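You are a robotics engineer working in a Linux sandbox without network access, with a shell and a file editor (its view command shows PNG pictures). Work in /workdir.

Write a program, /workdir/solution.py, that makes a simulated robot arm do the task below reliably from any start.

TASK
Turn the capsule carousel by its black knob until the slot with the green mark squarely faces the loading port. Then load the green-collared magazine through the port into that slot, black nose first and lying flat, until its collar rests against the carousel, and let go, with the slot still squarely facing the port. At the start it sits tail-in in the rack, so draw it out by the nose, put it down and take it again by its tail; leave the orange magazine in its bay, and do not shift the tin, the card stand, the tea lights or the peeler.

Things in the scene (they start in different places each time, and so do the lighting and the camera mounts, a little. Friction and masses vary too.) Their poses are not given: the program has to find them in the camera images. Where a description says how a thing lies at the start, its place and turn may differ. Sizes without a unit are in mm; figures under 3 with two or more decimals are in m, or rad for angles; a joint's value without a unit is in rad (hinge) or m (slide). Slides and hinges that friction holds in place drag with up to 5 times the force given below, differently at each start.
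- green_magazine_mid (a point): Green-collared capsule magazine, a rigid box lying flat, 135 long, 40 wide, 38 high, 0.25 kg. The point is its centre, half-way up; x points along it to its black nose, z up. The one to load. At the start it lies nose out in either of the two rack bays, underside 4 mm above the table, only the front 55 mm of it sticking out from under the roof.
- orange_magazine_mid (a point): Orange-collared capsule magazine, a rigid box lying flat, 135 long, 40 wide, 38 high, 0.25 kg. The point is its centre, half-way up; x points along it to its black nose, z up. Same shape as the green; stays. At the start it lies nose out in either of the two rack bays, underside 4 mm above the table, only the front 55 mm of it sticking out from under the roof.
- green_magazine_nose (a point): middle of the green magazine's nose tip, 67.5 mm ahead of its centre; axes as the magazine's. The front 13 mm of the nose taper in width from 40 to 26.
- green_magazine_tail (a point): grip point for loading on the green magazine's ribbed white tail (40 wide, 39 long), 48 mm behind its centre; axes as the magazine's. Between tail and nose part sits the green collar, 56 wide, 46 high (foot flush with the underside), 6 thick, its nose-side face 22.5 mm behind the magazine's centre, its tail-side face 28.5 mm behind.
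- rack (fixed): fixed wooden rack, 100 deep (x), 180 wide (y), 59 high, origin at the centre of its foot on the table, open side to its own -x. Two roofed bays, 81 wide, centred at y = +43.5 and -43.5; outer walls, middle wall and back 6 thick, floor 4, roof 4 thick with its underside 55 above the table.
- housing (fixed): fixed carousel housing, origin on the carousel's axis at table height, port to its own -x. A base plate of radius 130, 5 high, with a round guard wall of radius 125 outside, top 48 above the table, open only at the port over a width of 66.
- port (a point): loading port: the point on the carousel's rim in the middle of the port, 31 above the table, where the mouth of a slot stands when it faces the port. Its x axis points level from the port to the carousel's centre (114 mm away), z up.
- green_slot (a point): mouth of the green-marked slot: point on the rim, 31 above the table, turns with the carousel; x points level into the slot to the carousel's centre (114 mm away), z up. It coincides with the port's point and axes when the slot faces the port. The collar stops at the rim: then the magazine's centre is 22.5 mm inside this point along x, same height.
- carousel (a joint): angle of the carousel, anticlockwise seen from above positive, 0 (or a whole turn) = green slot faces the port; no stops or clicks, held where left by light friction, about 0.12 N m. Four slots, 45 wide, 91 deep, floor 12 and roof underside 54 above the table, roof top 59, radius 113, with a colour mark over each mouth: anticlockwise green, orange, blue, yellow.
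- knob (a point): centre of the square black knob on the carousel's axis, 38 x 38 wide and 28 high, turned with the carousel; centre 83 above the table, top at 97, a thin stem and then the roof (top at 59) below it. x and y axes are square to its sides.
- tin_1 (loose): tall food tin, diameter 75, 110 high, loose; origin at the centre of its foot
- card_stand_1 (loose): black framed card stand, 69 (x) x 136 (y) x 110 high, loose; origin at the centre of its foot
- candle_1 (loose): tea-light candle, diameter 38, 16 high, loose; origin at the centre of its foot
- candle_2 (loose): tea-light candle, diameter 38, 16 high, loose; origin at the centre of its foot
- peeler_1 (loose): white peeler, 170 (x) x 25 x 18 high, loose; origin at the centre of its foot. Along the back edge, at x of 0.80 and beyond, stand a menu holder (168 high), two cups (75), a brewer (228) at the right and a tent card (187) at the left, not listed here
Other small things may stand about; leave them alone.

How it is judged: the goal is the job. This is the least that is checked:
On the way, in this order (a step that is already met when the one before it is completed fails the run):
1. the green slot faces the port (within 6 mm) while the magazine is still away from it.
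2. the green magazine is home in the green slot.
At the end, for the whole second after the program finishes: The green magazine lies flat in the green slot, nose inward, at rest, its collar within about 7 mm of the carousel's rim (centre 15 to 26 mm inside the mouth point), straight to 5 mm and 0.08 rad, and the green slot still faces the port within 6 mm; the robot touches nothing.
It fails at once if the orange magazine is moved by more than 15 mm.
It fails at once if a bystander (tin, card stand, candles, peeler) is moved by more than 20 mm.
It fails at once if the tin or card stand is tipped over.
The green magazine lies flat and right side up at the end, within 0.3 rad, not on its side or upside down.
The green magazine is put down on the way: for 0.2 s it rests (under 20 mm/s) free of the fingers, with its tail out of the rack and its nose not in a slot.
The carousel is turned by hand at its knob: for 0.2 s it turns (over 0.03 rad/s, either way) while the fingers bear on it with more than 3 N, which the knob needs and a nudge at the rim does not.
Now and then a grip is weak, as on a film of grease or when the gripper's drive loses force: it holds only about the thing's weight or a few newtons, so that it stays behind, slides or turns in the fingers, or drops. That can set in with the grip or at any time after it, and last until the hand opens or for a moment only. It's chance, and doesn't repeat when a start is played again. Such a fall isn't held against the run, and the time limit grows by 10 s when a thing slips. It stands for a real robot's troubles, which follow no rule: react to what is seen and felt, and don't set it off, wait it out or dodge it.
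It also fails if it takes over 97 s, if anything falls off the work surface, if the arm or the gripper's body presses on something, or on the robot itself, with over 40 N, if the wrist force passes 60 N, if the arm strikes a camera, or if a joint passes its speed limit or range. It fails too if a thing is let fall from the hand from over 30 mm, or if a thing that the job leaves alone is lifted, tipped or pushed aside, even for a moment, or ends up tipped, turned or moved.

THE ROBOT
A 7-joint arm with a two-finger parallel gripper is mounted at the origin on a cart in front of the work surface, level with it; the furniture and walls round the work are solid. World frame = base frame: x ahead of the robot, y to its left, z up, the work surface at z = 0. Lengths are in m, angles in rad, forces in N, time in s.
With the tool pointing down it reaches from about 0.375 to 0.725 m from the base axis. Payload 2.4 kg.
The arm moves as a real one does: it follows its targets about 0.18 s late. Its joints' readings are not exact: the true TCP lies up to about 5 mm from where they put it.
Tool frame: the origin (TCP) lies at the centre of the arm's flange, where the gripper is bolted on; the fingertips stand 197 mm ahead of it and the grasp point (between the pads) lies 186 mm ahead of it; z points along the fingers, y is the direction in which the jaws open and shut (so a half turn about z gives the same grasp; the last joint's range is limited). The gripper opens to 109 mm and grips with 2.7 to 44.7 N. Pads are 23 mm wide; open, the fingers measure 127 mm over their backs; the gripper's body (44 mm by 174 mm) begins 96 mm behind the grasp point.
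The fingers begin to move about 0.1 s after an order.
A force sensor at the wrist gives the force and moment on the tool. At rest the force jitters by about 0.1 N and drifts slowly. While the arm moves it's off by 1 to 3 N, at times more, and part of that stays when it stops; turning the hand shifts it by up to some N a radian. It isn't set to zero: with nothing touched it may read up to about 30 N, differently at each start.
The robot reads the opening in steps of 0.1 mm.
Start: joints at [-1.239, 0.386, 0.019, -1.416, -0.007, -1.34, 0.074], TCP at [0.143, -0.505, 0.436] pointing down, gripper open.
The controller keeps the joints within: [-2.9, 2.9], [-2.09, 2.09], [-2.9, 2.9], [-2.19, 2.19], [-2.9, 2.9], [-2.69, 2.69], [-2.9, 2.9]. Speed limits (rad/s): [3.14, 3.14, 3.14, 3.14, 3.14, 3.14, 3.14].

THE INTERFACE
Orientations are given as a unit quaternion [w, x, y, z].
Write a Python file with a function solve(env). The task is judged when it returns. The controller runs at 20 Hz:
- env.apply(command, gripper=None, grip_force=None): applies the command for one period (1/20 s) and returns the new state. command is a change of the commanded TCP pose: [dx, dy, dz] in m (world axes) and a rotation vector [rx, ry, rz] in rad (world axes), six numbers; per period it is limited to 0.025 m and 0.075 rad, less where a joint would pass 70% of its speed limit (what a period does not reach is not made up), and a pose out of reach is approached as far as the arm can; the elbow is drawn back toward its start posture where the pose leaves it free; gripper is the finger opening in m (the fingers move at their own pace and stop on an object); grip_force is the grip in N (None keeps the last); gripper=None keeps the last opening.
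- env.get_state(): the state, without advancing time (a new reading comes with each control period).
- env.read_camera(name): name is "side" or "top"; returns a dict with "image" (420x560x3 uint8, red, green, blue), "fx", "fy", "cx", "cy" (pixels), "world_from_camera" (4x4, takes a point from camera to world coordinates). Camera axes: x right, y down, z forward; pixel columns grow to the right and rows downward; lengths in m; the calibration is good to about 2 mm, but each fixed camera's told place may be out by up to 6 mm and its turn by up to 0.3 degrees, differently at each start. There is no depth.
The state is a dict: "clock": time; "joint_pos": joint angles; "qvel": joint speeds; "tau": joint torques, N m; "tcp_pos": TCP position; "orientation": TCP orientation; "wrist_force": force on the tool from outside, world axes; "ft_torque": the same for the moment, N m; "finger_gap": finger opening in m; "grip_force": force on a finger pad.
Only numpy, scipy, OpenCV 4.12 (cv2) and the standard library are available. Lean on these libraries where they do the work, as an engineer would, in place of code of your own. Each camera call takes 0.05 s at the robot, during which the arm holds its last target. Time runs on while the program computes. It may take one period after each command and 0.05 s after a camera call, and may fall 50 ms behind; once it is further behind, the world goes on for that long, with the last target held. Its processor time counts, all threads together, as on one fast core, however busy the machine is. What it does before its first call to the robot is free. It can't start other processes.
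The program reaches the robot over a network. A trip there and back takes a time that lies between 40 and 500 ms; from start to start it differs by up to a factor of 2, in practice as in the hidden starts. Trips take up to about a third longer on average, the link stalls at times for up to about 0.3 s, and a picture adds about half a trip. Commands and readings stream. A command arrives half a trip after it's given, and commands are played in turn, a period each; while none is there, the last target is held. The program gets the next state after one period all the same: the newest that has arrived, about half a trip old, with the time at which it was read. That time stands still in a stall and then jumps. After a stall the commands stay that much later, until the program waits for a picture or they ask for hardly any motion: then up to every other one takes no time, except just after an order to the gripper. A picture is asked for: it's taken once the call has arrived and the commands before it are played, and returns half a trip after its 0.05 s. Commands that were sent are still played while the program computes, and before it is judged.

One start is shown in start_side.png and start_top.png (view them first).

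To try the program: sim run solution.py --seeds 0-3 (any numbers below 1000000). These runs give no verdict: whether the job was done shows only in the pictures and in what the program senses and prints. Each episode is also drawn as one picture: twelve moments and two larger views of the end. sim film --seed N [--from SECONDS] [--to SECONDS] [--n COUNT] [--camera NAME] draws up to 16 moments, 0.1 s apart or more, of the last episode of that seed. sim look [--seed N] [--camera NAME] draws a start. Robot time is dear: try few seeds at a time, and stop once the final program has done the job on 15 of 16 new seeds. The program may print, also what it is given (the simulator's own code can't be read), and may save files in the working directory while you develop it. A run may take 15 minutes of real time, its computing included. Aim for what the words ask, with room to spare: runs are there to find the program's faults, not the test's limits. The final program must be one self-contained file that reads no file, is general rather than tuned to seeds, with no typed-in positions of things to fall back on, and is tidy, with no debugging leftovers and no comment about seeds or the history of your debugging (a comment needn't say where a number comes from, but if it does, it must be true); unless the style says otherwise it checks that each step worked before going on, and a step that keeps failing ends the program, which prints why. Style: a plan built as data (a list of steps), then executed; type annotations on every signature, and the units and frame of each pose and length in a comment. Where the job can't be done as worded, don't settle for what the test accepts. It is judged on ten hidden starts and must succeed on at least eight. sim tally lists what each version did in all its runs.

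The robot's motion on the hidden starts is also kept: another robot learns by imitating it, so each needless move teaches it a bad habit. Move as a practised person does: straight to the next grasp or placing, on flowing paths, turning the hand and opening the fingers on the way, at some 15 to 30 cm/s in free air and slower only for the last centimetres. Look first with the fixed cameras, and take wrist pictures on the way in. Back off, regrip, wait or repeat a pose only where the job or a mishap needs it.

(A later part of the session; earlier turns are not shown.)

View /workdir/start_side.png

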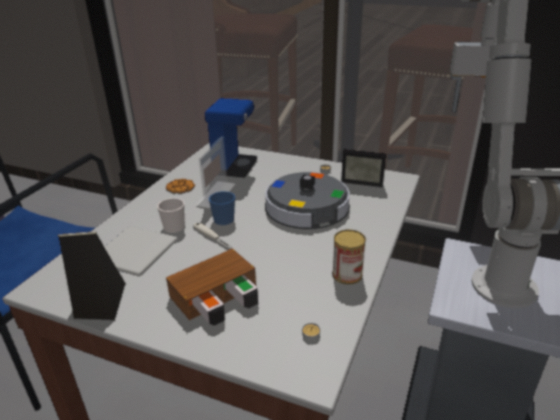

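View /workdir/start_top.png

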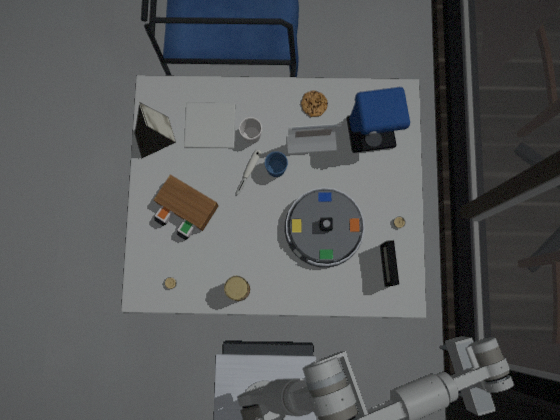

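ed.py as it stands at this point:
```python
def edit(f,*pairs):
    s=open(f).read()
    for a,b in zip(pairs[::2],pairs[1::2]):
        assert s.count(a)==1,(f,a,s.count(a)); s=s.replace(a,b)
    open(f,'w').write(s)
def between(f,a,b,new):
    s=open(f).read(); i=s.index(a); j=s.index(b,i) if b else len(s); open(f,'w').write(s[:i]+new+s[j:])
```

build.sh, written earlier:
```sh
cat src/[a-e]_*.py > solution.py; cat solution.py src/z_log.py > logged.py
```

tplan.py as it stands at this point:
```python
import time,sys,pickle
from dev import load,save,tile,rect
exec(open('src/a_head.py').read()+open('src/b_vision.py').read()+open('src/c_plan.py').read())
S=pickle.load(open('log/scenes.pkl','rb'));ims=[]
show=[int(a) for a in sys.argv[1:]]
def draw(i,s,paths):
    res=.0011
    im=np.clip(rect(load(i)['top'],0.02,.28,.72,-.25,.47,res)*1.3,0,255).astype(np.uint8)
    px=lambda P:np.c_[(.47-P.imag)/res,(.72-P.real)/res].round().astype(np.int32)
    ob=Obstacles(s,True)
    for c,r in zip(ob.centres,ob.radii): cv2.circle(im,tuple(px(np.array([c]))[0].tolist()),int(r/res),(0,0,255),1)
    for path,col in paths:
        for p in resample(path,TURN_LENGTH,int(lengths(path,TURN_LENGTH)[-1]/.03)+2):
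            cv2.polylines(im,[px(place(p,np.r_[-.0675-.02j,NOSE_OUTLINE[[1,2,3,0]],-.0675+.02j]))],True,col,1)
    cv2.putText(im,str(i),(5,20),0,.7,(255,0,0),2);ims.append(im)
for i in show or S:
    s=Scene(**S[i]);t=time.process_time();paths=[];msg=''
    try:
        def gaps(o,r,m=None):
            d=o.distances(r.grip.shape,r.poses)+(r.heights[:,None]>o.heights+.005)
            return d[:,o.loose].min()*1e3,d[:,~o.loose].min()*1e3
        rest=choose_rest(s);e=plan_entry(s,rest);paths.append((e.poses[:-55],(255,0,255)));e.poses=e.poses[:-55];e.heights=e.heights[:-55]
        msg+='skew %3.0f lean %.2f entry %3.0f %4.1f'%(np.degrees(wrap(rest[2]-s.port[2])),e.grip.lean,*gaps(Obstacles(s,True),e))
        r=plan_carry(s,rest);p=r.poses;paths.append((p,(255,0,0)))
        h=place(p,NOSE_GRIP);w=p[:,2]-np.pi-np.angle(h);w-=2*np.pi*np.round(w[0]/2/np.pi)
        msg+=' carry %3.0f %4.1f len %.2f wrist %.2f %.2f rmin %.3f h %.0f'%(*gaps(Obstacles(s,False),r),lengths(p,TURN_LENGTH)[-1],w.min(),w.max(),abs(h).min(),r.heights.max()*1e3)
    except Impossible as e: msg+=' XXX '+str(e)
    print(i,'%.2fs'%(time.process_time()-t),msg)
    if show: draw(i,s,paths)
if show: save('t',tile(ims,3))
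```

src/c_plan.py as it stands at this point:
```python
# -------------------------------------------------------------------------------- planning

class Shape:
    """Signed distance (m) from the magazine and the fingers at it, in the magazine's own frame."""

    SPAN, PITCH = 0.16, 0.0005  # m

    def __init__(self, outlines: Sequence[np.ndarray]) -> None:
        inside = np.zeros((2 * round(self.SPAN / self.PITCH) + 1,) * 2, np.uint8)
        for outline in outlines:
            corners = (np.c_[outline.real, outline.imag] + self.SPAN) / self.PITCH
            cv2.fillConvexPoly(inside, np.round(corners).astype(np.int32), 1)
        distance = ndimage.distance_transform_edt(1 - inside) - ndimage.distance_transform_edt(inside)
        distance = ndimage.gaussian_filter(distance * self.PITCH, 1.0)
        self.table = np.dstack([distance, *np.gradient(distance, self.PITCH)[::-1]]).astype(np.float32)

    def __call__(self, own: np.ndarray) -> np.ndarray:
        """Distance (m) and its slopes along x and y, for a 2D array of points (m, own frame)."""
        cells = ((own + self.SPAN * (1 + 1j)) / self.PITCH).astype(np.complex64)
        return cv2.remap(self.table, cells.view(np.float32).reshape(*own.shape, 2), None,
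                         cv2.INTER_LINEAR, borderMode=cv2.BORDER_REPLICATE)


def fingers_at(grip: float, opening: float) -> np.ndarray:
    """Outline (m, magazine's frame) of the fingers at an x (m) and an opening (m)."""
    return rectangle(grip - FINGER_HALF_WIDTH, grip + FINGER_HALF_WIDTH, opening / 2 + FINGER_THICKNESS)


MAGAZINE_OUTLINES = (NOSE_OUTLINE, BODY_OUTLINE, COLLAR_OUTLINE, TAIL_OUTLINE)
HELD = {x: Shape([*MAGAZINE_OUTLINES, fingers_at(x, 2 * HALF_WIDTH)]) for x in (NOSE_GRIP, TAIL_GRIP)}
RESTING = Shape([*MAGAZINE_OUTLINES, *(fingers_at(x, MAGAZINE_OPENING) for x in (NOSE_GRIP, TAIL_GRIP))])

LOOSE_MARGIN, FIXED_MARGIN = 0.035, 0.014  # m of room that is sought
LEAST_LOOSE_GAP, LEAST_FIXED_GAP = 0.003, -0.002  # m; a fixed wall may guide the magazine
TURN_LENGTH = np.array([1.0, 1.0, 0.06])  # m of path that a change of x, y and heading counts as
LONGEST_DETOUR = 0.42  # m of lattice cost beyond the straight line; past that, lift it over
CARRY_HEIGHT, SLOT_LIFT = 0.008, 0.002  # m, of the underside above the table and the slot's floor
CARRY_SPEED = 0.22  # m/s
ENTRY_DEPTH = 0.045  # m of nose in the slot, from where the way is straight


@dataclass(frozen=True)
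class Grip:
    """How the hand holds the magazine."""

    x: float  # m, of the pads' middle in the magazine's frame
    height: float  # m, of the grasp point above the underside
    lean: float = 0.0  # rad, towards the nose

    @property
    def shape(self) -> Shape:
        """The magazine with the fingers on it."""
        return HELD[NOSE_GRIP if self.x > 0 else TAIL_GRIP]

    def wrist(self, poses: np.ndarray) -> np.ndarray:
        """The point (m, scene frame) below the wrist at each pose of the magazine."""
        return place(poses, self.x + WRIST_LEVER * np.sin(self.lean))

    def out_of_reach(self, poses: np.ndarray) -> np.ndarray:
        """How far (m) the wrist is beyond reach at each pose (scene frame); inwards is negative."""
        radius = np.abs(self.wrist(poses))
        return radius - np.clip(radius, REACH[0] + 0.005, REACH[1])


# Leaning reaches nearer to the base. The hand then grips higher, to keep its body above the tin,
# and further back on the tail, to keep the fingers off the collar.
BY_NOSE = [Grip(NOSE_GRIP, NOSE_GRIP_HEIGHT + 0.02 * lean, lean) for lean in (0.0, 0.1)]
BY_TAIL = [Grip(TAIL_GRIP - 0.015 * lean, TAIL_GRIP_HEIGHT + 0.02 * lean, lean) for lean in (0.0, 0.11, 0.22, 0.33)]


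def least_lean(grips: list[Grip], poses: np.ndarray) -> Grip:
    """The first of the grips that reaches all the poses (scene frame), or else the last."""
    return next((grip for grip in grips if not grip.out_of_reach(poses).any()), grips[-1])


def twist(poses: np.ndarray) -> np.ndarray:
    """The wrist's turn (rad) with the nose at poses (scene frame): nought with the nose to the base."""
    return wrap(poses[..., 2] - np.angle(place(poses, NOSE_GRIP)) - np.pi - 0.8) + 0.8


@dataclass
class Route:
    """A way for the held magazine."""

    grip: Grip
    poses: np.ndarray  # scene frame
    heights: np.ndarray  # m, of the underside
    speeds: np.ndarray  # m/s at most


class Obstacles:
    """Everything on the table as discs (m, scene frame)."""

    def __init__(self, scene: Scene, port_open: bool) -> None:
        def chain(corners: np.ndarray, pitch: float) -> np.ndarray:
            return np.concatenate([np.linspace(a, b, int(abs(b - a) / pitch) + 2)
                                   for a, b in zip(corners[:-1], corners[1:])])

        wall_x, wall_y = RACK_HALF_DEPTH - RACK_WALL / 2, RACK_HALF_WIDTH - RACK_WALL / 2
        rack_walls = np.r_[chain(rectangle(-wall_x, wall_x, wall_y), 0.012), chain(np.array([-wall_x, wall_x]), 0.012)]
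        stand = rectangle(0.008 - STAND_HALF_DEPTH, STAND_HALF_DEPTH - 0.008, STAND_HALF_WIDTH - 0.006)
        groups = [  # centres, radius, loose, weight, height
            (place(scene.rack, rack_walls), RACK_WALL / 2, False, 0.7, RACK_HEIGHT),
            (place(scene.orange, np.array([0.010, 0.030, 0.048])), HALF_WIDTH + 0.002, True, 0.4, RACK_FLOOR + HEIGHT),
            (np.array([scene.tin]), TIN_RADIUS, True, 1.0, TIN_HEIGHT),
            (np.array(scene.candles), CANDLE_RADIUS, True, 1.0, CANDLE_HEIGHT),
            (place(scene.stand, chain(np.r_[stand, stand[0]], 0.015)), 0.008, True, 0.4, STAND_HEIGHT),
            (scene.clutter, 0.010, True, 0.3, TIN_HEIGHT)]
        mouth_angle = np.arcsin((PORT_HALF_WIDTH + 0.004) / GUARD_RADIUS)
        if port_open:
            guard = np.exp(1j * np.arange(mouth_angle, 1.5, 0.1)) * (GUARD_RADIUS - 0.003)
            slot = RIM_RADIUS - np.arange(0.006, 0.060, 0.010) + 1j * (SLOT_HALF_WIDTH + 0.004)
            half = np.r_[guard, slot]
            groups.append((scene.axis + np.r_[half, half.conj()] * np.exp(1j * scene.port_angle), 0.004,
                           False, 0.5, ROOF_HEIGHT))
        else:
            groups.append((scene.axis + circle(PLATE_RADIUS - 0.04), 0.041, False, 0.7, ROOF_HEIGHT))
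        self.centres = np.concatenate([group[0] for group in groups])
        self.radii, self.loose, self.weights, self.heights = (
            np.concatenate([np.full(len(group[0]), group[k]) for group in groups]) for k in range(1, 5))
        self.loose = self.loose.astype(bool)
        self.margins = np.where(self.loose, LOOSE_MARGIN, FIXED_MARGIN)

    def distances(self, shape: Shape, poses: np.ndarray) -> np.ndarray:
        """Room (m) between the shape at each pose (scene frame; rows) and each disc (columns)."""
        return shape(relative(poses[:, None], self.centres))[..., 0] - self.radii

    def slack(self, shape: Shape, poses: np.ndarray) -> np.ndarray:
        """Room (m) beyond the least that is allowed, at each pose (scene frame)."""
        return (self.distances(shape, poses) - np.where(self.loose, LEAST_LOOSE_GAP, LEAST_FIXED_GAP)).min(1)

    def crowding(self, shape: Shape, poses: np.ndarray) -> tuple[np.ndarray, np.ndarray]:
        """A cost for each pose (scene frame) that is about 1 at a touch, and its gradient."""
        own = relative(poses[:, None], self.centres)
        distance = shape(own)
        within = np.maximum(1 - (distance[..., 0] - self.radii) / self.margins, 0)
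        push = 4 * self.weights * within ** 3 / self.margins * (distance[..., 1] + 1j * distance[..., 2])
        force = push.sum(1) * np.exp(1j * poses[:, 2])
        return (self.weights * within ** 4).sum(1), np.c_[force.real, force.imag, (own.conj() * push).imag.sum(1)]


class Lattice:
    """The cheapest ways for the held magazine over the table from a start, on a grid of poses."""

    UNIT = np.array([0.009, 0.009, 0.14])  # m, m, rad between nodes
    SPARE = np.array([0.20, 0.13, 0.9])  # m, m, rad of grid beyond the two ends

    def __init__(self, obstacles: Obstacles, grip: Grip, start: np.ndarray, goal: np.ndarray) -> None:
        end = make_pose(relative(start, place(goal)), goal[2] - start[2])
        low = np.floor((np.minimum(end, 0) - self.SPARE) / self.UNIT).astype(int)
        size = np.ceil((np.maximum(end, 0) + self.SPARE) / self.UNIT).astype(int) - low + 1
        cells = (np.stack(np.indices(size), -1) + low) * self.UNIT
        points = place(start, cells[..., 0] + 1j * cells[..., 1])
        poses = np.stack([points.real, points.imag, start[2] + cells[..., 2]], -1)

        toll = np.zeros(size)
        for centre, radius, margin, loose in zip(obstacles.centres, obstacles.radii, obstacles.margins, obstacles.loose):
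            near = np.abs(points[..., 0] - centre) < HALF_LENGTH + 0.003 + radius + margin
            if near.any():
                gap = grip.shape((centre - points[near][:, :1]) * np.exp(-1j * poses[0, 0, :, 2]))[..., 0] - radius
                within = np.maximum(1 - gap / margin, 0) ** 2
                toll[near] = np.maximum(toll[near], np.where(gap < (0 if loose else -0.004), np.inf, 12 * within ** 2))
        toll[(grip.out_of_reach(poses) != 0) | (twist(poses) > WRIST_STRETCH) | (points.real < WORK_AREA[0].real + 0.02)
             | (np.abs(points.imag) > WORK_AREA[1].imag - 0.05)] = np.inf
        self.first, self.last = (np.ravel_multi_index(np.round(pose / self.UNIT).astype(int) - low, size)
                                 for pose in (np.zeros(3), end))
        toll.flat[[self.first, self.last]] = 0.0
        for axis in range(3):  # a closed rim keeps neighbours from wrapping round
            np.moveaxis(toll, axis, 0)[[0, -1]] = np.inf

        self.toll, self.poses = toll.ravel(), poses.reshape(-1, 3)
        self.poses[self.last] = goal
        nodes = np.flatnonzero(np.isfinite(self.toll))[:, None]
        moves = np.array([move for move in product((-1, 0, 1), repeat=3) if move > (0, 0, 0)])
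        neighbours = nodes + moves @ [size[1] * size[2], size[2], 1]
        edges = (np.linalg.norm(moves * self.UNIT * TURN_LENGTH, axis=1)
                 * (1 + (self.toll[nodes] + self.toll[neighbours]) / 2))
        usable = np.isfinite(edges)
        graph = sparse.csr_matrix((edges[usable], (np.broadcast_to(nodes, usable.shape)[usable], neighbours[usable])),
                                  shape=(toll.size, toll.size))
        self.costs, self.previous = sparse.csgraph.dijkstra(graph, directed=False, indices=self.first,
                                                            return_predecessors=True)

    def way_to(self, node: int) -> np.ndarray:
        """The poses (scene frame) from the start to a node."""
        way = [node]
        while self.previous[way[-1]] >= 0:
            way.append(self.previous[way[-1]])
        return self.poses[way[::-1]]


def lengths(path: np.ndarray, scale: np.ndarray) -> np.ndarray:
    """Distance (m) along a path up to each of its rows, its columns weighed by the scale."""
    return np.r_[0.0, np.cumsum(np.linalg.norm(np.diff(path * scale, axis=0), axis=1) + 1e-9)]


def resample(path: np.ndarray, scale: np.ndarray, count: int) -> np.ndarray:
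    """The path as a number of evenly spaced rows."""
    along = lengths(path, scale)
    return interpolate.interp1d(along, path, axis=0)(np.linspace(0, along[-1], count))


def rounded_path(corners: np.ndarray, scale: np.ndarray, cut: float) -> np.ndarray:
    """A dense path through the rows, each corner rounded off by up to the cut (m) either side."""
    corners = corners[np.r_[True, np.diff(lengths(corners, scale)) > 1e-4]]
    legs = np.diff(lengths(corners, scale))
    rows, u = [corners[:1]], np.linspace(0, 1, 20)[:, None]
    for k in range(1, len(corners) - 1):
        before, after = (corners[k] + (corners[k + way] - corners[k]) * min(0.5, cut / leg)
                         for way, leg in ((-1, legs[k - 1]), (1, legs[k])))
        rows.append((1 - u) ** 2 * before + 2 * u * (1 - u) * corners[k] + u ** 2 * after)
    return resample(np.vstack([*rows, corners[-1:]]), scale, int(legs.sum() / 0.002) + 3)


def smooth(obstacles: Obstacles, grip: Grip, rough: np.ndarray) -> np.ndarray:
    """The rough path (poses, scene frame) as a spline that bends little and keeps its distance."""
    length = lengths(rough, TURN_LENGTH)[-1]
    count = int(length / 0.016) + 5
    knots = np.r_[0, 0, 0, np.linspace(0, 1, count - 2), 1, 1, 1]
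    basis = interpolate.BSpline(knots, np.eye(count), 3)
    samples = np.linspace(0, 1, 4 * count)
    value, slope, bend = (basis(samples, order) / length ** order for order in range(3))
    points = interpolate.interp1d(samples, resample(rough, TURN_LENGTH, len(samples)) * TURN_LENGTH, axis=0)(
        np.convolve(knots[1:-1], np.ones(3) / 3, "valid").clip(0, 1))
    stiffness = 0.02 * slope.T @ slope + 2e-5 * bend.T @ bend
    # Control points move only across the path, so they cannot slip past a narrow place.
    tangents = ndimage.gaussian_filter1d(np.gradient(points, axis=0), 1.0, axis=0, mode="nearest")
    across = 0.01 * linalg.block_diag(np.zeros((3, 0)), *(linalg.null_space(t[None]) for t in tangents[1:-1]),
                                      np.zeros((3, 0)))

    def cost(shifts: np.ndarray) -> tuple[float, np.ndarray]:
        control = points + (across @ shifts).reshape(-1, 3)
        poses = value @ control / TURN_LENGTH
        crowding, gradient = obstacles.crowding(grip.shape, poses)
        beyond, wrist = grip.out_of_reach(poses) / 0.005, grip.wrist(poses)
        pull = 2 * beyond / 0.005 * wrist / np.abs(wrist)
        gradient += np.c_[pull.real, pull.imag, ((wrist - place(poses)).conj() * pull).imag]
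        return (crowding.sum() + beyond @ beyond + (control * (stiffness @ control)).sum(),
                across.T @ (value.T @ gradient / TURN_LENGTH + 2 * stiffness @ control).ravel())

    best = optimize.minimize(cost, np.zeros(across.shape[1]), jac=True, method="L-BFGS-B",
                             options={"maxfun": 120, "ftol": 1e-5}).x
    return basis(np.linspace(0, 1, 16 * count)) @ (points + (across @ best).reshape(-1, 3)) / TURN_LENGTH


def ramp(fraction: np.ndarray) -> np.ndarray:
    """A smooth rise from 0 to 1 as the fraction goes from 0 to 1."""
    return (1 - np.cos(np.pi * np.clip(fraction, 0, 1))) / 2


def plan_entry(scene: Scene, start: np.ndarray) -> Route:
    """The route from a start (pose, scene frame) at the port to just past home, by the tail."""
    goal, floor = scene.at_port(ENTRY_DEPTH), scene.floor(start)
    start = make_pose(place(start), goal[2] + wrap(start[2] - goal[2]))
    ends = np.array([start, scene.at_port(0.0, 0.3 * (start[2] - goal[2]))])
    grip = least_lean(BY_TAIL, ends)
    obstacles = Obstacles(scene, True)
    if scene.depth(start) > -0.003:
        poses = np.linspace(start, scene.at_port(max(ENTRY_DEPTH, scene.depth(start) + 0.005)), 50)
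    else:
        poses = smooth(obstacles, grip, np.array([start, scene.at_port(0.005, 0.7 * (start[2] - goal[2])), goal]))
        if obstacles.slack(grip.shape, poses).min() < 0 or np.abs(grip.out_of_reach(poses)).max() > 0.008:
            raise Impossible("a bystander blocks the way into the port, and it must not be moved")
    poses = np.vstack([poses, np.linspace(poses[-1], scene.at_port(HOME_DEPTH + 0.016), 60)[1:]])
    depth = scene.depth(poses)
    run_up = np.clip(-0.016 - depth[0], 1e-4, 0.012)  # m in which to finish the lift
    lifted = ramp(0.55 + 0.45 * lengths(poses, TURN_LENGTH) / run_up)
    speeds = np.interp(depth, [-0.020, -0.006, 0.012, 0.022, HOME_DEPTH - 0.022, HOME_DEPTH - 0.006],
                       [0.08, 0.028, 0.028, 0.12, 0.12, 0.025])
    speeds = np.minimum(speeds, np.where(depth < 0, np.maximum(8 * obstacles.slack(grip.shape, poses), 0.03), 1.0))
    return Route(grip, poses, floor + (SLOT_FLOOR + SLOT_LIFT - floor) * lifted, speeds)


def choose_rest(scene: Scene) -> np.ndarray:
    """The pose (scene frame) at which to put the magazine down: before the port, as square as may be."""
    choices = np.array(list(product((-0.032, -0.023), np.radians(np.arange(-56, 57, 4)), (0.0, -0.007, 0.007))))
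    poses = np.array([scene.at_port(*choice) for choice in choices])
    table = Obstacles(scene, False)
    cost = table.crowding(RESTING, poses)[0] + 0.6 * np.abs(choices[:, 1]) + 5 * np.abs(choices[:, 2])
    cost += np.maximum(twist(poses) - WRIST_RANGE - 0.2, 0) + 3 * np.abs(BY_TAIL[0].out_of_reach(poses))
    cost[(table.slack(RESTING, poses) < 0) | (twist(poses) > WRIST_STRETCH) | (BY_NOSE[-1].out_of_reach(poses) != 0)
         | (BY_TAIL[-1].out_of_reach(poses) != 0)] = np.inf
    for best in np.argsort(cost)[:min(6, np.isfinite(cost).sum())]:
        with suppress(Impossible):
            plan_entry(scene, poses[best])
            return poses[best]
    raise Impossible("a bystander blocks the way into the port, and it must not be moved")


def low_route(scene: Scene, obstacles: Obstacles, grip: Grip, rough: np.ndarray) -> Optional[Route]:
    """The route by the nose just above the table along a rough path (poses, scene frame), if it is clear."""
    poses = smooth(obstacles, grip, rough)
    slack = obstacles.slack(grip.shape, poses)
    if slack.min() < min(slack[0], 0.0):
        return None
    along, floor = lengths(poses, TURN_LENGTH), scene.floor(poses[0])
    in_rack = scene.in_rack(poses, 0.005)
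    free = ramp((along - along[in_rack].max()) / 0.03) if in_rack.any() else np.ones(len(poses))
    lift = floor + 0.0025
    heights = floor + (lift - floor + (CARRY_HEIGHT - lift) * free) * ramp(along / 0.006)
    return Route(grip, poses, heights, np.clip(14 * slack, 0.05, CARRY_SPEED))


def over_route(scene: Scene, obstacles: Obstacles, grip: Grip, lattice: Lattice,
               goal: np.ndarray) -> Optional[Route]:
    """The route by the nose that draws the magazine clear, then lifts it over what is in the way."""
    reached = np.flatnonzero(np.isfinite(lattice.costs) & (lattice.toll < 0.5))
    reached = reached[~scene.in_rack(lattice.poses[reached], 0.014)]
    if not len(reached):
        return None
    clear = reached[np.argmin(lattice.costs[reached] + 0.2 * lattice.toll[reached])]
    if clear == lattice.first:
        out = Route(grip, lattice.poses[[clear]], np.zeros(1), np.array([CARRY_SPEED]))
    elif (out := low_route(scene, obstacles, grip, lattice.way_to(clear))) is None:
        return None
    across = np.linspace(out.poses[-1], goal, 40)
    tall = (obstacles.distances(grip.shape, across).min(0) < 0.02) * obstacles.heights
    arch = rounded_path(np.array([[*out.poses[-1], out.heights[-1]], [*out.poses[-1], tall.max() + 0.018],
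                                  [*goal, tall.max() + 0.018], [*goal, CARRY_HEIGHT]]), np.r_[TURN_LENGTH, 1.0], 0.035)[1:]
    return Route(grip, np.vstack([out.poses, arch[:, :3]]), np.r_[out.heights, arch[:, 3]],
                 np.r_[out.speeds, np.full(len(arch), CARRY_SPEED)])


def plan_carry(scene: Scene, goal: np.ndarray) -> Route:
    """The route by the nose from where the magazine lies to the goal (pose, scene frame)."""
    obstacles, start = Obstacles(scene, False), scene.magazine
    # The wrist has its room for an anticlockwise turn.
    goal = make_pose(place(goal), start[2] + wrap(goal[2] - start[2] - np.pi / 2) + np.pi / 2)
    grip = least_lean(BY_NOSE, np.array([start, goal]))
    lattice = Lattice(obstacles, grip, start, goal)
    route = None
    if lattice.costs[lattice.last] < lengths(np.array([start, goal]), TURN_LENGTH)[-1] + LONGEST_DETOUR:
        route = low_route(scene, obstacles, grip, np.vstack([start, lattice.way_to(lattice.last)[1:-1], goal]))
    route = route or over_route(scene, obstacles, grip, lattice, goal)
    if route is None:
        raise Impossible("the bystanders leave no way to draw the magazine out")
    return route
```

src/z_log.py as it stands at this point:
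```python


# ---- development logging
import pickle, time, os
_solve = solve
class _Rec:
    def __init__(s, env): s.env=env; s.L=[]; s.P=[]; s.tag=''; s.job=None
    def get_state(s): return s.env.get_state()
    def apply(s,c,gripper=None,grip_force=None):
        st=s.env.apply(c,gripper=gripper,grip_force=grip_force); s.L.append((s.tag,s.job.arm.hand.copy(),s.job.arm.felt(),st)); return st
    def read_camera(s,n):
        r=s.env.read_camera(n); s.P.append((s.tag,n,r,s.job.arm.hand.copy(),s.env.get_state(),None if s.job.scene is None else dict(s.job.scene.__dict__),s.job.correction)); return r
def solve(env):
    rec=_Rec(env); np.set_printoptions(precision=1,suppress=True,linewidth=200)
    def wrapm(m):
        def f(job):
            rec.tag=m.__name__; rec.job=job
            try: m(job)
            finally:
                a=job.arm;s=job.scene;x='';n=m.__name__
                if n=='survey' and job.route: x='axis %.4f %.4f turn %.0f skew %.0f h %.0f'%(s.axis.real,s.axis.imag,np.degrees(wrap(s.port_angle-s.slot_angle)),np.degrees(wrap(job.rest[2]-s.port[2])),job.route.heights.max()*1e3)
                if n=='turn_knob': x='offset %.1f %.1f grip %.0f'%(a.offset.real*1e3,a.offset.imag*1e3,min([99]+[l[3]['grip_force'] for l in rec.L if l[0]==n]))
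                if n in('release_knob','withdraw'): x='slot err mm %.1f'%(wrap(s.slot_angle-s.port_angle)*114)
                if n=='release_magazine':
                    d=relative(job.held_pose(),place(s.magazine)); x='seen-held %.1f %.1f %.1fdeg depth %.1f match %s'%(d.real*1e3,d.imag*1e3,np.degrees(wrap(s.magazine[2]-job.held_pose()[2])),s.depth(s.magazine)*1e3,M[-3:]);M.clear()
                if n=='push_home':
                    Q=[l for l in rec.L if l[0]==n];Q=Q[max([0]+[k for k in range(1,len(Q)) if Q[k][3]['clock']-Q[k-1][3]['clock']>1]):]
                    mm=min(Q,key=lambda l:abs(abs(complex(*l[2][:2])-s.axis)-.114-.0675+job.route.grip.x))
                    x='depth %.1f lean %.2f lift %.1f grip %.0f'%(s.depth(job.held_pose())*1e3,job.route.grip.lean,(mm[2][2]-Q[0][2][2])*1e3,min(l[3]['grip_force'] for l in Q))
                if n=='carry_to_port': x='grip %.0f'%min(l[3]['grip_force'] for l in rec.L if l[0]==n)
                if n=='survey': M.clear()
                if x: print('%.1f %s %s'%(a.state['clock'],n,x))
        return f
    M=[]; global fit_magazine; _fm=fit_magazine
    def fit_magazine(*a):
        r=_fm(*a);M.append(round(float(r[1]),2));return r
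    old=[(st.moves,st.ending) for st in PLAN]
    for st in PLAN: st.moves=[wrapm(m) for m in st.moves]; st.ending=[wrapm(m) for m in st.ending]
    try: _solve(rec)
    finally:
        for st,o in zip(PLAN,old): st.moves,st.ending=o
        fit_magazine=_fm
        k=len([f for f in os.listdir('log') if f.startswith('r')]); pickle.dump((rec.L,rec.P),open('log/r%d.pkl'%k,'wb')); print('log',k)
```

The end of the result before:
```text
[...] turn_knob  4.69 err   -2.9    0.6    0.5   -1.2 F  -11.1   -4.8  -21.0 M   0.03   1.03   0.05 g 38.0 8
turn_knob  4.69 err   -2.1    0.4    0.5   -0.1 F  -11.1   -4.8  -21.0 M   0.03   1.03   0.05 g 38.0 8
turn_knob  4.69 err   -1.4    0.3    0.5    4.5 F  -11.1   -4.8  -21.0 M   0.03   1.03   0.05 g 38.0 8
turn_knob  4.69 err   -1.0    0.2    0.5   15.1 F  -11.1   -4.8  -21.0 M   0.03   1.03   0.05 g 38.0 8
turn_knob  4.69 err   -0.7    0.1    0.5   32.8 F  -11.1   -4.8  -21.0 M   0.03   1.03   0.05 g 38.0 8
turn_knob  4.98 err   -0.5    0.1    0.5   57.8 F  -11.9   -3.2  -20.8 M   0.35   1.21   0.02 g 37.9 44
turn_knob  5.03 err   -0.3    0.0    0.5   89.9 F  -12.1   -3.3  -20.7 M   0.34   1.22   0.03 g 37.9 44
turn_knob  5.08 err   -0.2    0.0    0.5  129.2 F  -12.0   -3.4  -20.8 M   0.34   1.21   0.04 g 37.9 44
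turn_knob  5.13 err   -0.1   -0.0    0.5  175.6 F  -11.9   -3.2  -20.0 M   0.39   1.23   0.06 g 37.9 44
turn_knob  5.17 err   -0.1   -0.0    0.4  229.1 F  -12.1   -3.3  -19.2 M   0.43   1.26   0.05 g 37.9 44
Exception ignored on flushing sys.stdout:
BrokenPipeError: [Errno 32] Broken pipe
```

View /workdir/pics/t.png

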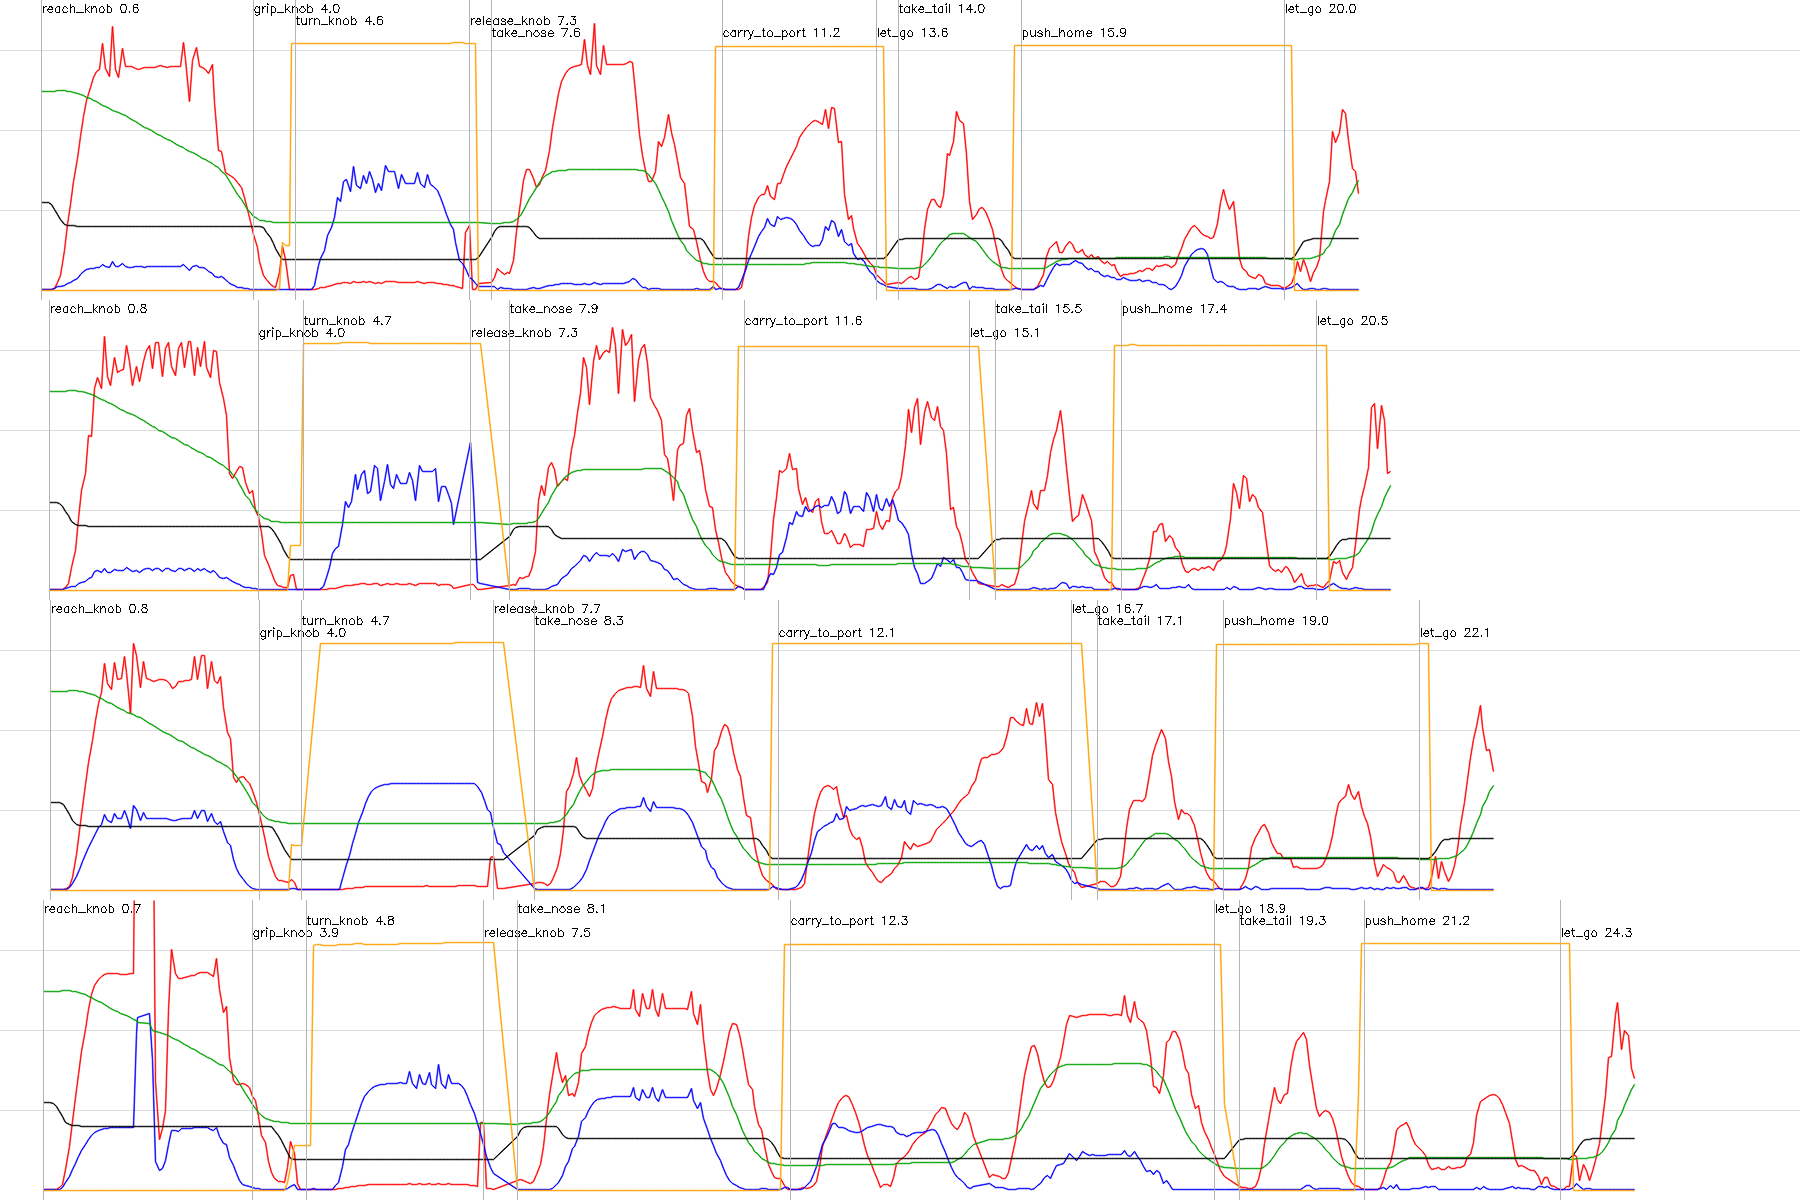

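```bash
cd /workdir; python3 - <<'E'
from ed import *
f='src/c_plan.py'
between(f,'def plan_entry','    poses = np.vstack([poses, np.linspace(poses[-1]','''def plan_entry(scene: Scene, start: np.ndarray) -> Route:
    """The route from a start (pose, scene frame) at the port to just past home, by the tail."""
    skew, floor = wrap(start[2] - scene.port[2]), scene.floor(start)
    start = make_pose(place(start), scene.port[2] + skew)
    grip = least_lean(BY_TAIL, np.array([start, scene.at_port(0.0, 0.3 * skew)]))
    obstacles = Obstacles(scene, True)
    if scene.depth(start) > -0.003:
        poses = np.linspace(start, scene.at_port(scene.depth(start) + 0.01), 10)
    else:
        # Be square by the time the nose is in, unless a bystander calls for going in at a slant.
        for square_at in (0.006, 0.025, 0.045):
            mouth = scene.at_port(0.3 * square_at - 0.008, 15 * square_at * skew)
            poses = smooth(obstacles, grip, np.array([start, mouth, scene.at_port(square_at)]))
            in_reach = np.abs(grip.out_of_reach(poses)).max() < 0.008
            if in_reach and obstacles.slack(grip.shape, poses, 0.012).min() >= 0:
                break
        if not in_reach or obstacles.slack(grip.shape, poses).min() < 0:
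            raise Impossible("a bystander blocks the way into the port, and it must not be moved")
''')
edit(f,'ENTRY_DEPTH = 0.045  # m of nose in the slot, from where the way is straight\n','',
'def slack(self, shape: Shape, poses: np.ndarray) ->','def slack(self, shape: Shape, poses: np.ndarray, loose_gap: float = LEAST_LOOSE_GAP) ->','np.where(self.loose, LEAST_LOOSE_GAP,','np.where(self.loose, loose_gap,',
'''    clear = reached[np.argmin(lattice.costs[reached] + 0.2 * lattice.toll[reached])]''','''    to_go = np.linalg.norm((lattice.poses[reached] - goal) * TURN_LENGTH, axis=1)
    clear = reached[np.argmin(lattice.costs[reached] + 0.2 * lattice.toll[reached] + 0.5 * to_go)]''',
'HOME_DEPTH + 0.016), 60)','HOME_DEPTH + 0.016), 100)')
s=open('tplan.py').read().replace('-55','-99');open('tplan.py','w').write(s)
edit('src/z_log.py',"        st=s.env.apply(c,gripper=gripper,grip_force=grip_force); s.L","""        now=len(s.L)*.05
        if s.tag!=s.last: s.last=s.tag; s.t0=now
        if s.f is None and FAULTS and FAULTS[0][0]==s.tag and now-s.t0>=FAULTS[0][1]:
            s.f=FAULTS.pop(0); s.tf=now; print('   inject',s.f); grip_force=2.7
            if 'loose' in s.f[3]: gripper=.0415
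        elif s.f is not None:
            if gripper: s.f=None
            elif now-s.tf>s.f[2]: s.f=None; grip_force=44.; gripper=0.; s.mask=now+.5
        st=s.env.apply(c,gripper=gripper,grip_force=grip_force)
        if (s.f is not None and 'grease' in s.f[3] or now<s.mask) and st['finger_gap']>.02: st=dict(st,grip_force=44.)
        s.L""","s.job=None","s.job=None; s.f=None; s.last=''; s.mask=0","_solve = solve","_solve = solve\nFAULTS=[]")
E
OMP_NUM_THREADS=1 python3 tplan.py | grep -vE "skew   0 lean 0.00"; sh build.sh
cat > fault.sh <<'E'
(cat logged.py; echo "FAULTS=$2") > faulty$1.py; sim run faulty$1.py --seeds $1 | grep -v "^1 run"; rm faulty$1.py
E
sh fault.sh 193 "[('turn_knob',.5,99,'drive'),('carry_to_port',.1,99,'drive'),('carry_to_port',1.0,.5,'grease loose'),('push_home',0,99,'grease'),('push_home',1.3,99,'drive')]"
```

```text
1 0.13s skew  28 lean 0.22 entry  13  2.3 carry  26 10.4 len 0.39 wrist -0.12 3.05 rmin 0.416 h 8
3 0.05s  XXX a bystander blocks the way into the port, and it must not be moved
15 0.08s skew   8 lean 0.00 entry  67  7.8 carry  28  9.9 len 0.21 wrist -0.20 2.29 rmin 0.468 h 8
102 0.19s skew   8 lean 0.00 entry  11  2.2 carry   8  3.8 len 0.20 wrist -0.31 2.31 rmin 0.479 h 8
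103 0.09s skew   0 lean 0.33 entry  38  7.8 carry  29 10.5 len 0.48 wrist -0.73 2.72 rmin 0.370 h 128
112 0.12s skew -12 lean 0.00 entry  35  7.8 carry  34 10.6 len 0.36 wrist -0.51 1.94 rmin 0.506 h 8
113 0.10s skew   4 lean 0.33 entry  23  7.8 carry  29 11.9 len 0.43 wrist -0.76 2.55 rmin 0.375 h 128
116 0.00s  XXX a bystander blocks the way into the port, and it must not be moved
118 0.08s skew   8 lean 0.00 entry  46  7.8 carry  33  9.4 len 0.39 wrist -0.81 2.41 rmin 0.481 h 128
126 0.08s skew   0 lean 0.33 entry  55  7.8 carry  37  6.5 len 0.38 wrist -0.41 2.71 rmin 0.373 h 128
127 0.19s skew  -4 lean 0.11 entry  96  7.8 carry  26  9.9 len 0.72 wrist -0.84 2.91 rmin 0.437 h 8
129 0.30s  XXX a bystander blocks the way into the port, and it must not be moved
132 0.15s skew   0 lean 0.33 entry  85  7.8 carry  23  8.5 len 0.66 wrist -0.97 2.78 rmin 0.393 h 8
136 0.21s skew -20 lean 0.00 entry   7  1.6 carry  28 10.0 len 0.43 wrist -0.35 2.29 rmin 0.465 h 8
142 0.08s skew   0 lean 0.33 entry  35  7.8 carry  30 11.9 len 0.38 wrist -0.71 2.76 rmin 0.374 h 128
149 0.15s skew  24 lean 0.22 entry   8  0.9 carry  20 11.2 len 0.50 wrist -0.76 3.01 rmin 0.413 h 128
150 0.13s skew  12 lean 0.33 entry  18  2.1 carry  27 11.3 len 0.37 wrist -0.51 2.61 rmin 0.388 h 128
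152 0.16s skew   0 lean 0.33 entry  84  7.8 carry  16 11.2 len 0.61 wrist -0.91 2.87 rmin 0.390 h 8
157 0.09s skew  12 lean 0.00 entry  26  2.3 carry  14  5.7 len 0.21 wrist -0.58 2.30 rmin 0.439 h 8
162 0.31s  XXX a bystander blocks the way into the port, and it must not be moved
167 0.11s skew  -8 lean 0.00 entry  32  7.8 carry  28 11.0 len 0.31 wrist 0.01 1.97 rmin 0.491 h 8
168 0.15s skew   8 lean 0.11 entry  31  7.8 carry  25 10.0 len 0.37 wrist -0.21 2.87 rmin 0.456 h 8
171 0.30s  XXX a bystander blocks the way into the port, and it must not be moved
172 0.08s skew -24 lean 0.00 entry  19  7.8 carry  25  9.4 len 0.32 wrist -0.35 1.79 rmin 0.421 h 128
173 0.36s  XXX a bystander blocks the way into the port, and it must not be moved
183 0.11s skew  -8 lean 0.00 entry  33  7.8 carry  21  6.9 len 0.24 wrist -0.10 2.00 rmin 0.513 h 8
185 0.38s  XXX a bystander blocks the way into the port, and it must not be moved
186 0.09s skew   8 lean 0.00 entry  32  7.8 carry  26 11.0 len 0.37 wrist -0.57 2.83 rmin 0.402 h 128
187 0.16s skew  28 lean 0.11 entry  16  2.2 carry  26  9.2 len 0.50 wrist -0.73 3.31 rmin 0.440 h 8
191 0.12s skew -20 lean 0.00 entry  31  7.8 carry  36 10.6 len 0.26 wrist -0.27 2.03 rmin 0.531 h 8
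195 0.16s skew  24 lean 0.22 entry  14  7.8 carry  27  9.6 len 0.53 wrist -0.64 3.29 rmin 0.432 h 8
seed 193: ran (55.77 s, 1.02 s of it while the program computed)
  peaks (forces smoothed over 0.04 s; joint_speed as a share of its limit): {'wrist_N': 13.93, 'joint_speed': 0.38}
  printed:
    0.3 survey axis 0.6508 -0.1850 turn -63 skew 0 h 8
       inject ('turn_knob', 0.5, 99, 'drive')
    5.8 turn_knob offset -1.6 6.3 grip 3
    While trying to turn the green slot to the port: the knob slipped in the fingers.
    6.2 release_knob slot err mm 26.3
    8.4 turn_knob offset -1.8 5.9 grip 44
    8.8 release_knob slot err mm -0.9
       inject ('carry_to_port', 0.1, 99, 'drive')
    12.8 carry_to_port grip 3 []
    While trying to draw the magazine out and put it down: the magazine slipped in the fingers.
    15.7 inspect seen-held -2.6 -0.0 0.0deg depth -229.6 match [0.0, 0.0, 0.0, 0.0, 0.0, 0.0, 0.0, 0.99, 0.64, 0.99, 0.75, 0.81, 0.98, 0.99, 0.99, 0.8] slot -0.6
       inject ('carry_to_port', 1.0, 0.5, 'grease loose')
    20.7 carry_to_port grip 44 []
    While trying to draw the magazine out and put it down: the magazine slipped in the fingers.
    23.8 inspect seen-held -73.5 66.3 -46.4deg depth -143.2 match [0.22, 0.24, 0.39, 0.42, 0.51, 0.56, 0.64, 0.0, 0.41, 0.96, 0.42, 0.88, 0.41, 0.96, 0.42, 0.86] slot -0.6
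    28.8 carry_to_port grip 44 []
    29.1 inspect seen-held 2.9 0.0 0.0deg depth -29.1 match [0.98] slot -0.6
       inject ('push_home', 0, 99, 'grease')
    34.1 push_home depth -3.5 lean 0.00 lift 13.3 grip 44
    While trying to load the magazine by its tail: the magazine stuck with its nose -4 mm past the rim.
    35.5 inspect seen-held -6.2 -0.0 0.0deg depth -38.2 match [0.95] slot -0.4
       inject ('push_home', 1.3, 99, 'drive')
    40.5 push_home depth 5.8 lean 0.00 lift 13.7 grip 3
    While trying to load the magazine by its tail: the magazine slipped in the fingers.
    42.0 inspect seen-held -0.1 -0.0 0.0deg depth -32.1 match [0.96] slot -0.4
    46.7 push_home depth -3.8 lean 0.00 lift 12.4 grip 39
    While trying to load the magazine by its tail: the magazine stuck with its nose -4 mm past the rim.
    48.3 inspect seen-held -7.2 -0.0 0.0deg depth -39.2 match [0.95] slot -0.3
    53.0 push_home depth 91.3 lean 0.00 lift 15.2 grip 44
    54.4 inspect seen-held 1.1 -0.0 0.0deg depth 92.4 match [0.99] slot -0.7
    Done: the green magazine is home and its slot faces the port.
    log 12
seed 193 drawn, picture: /workdir/pics/film_31_193.png
```

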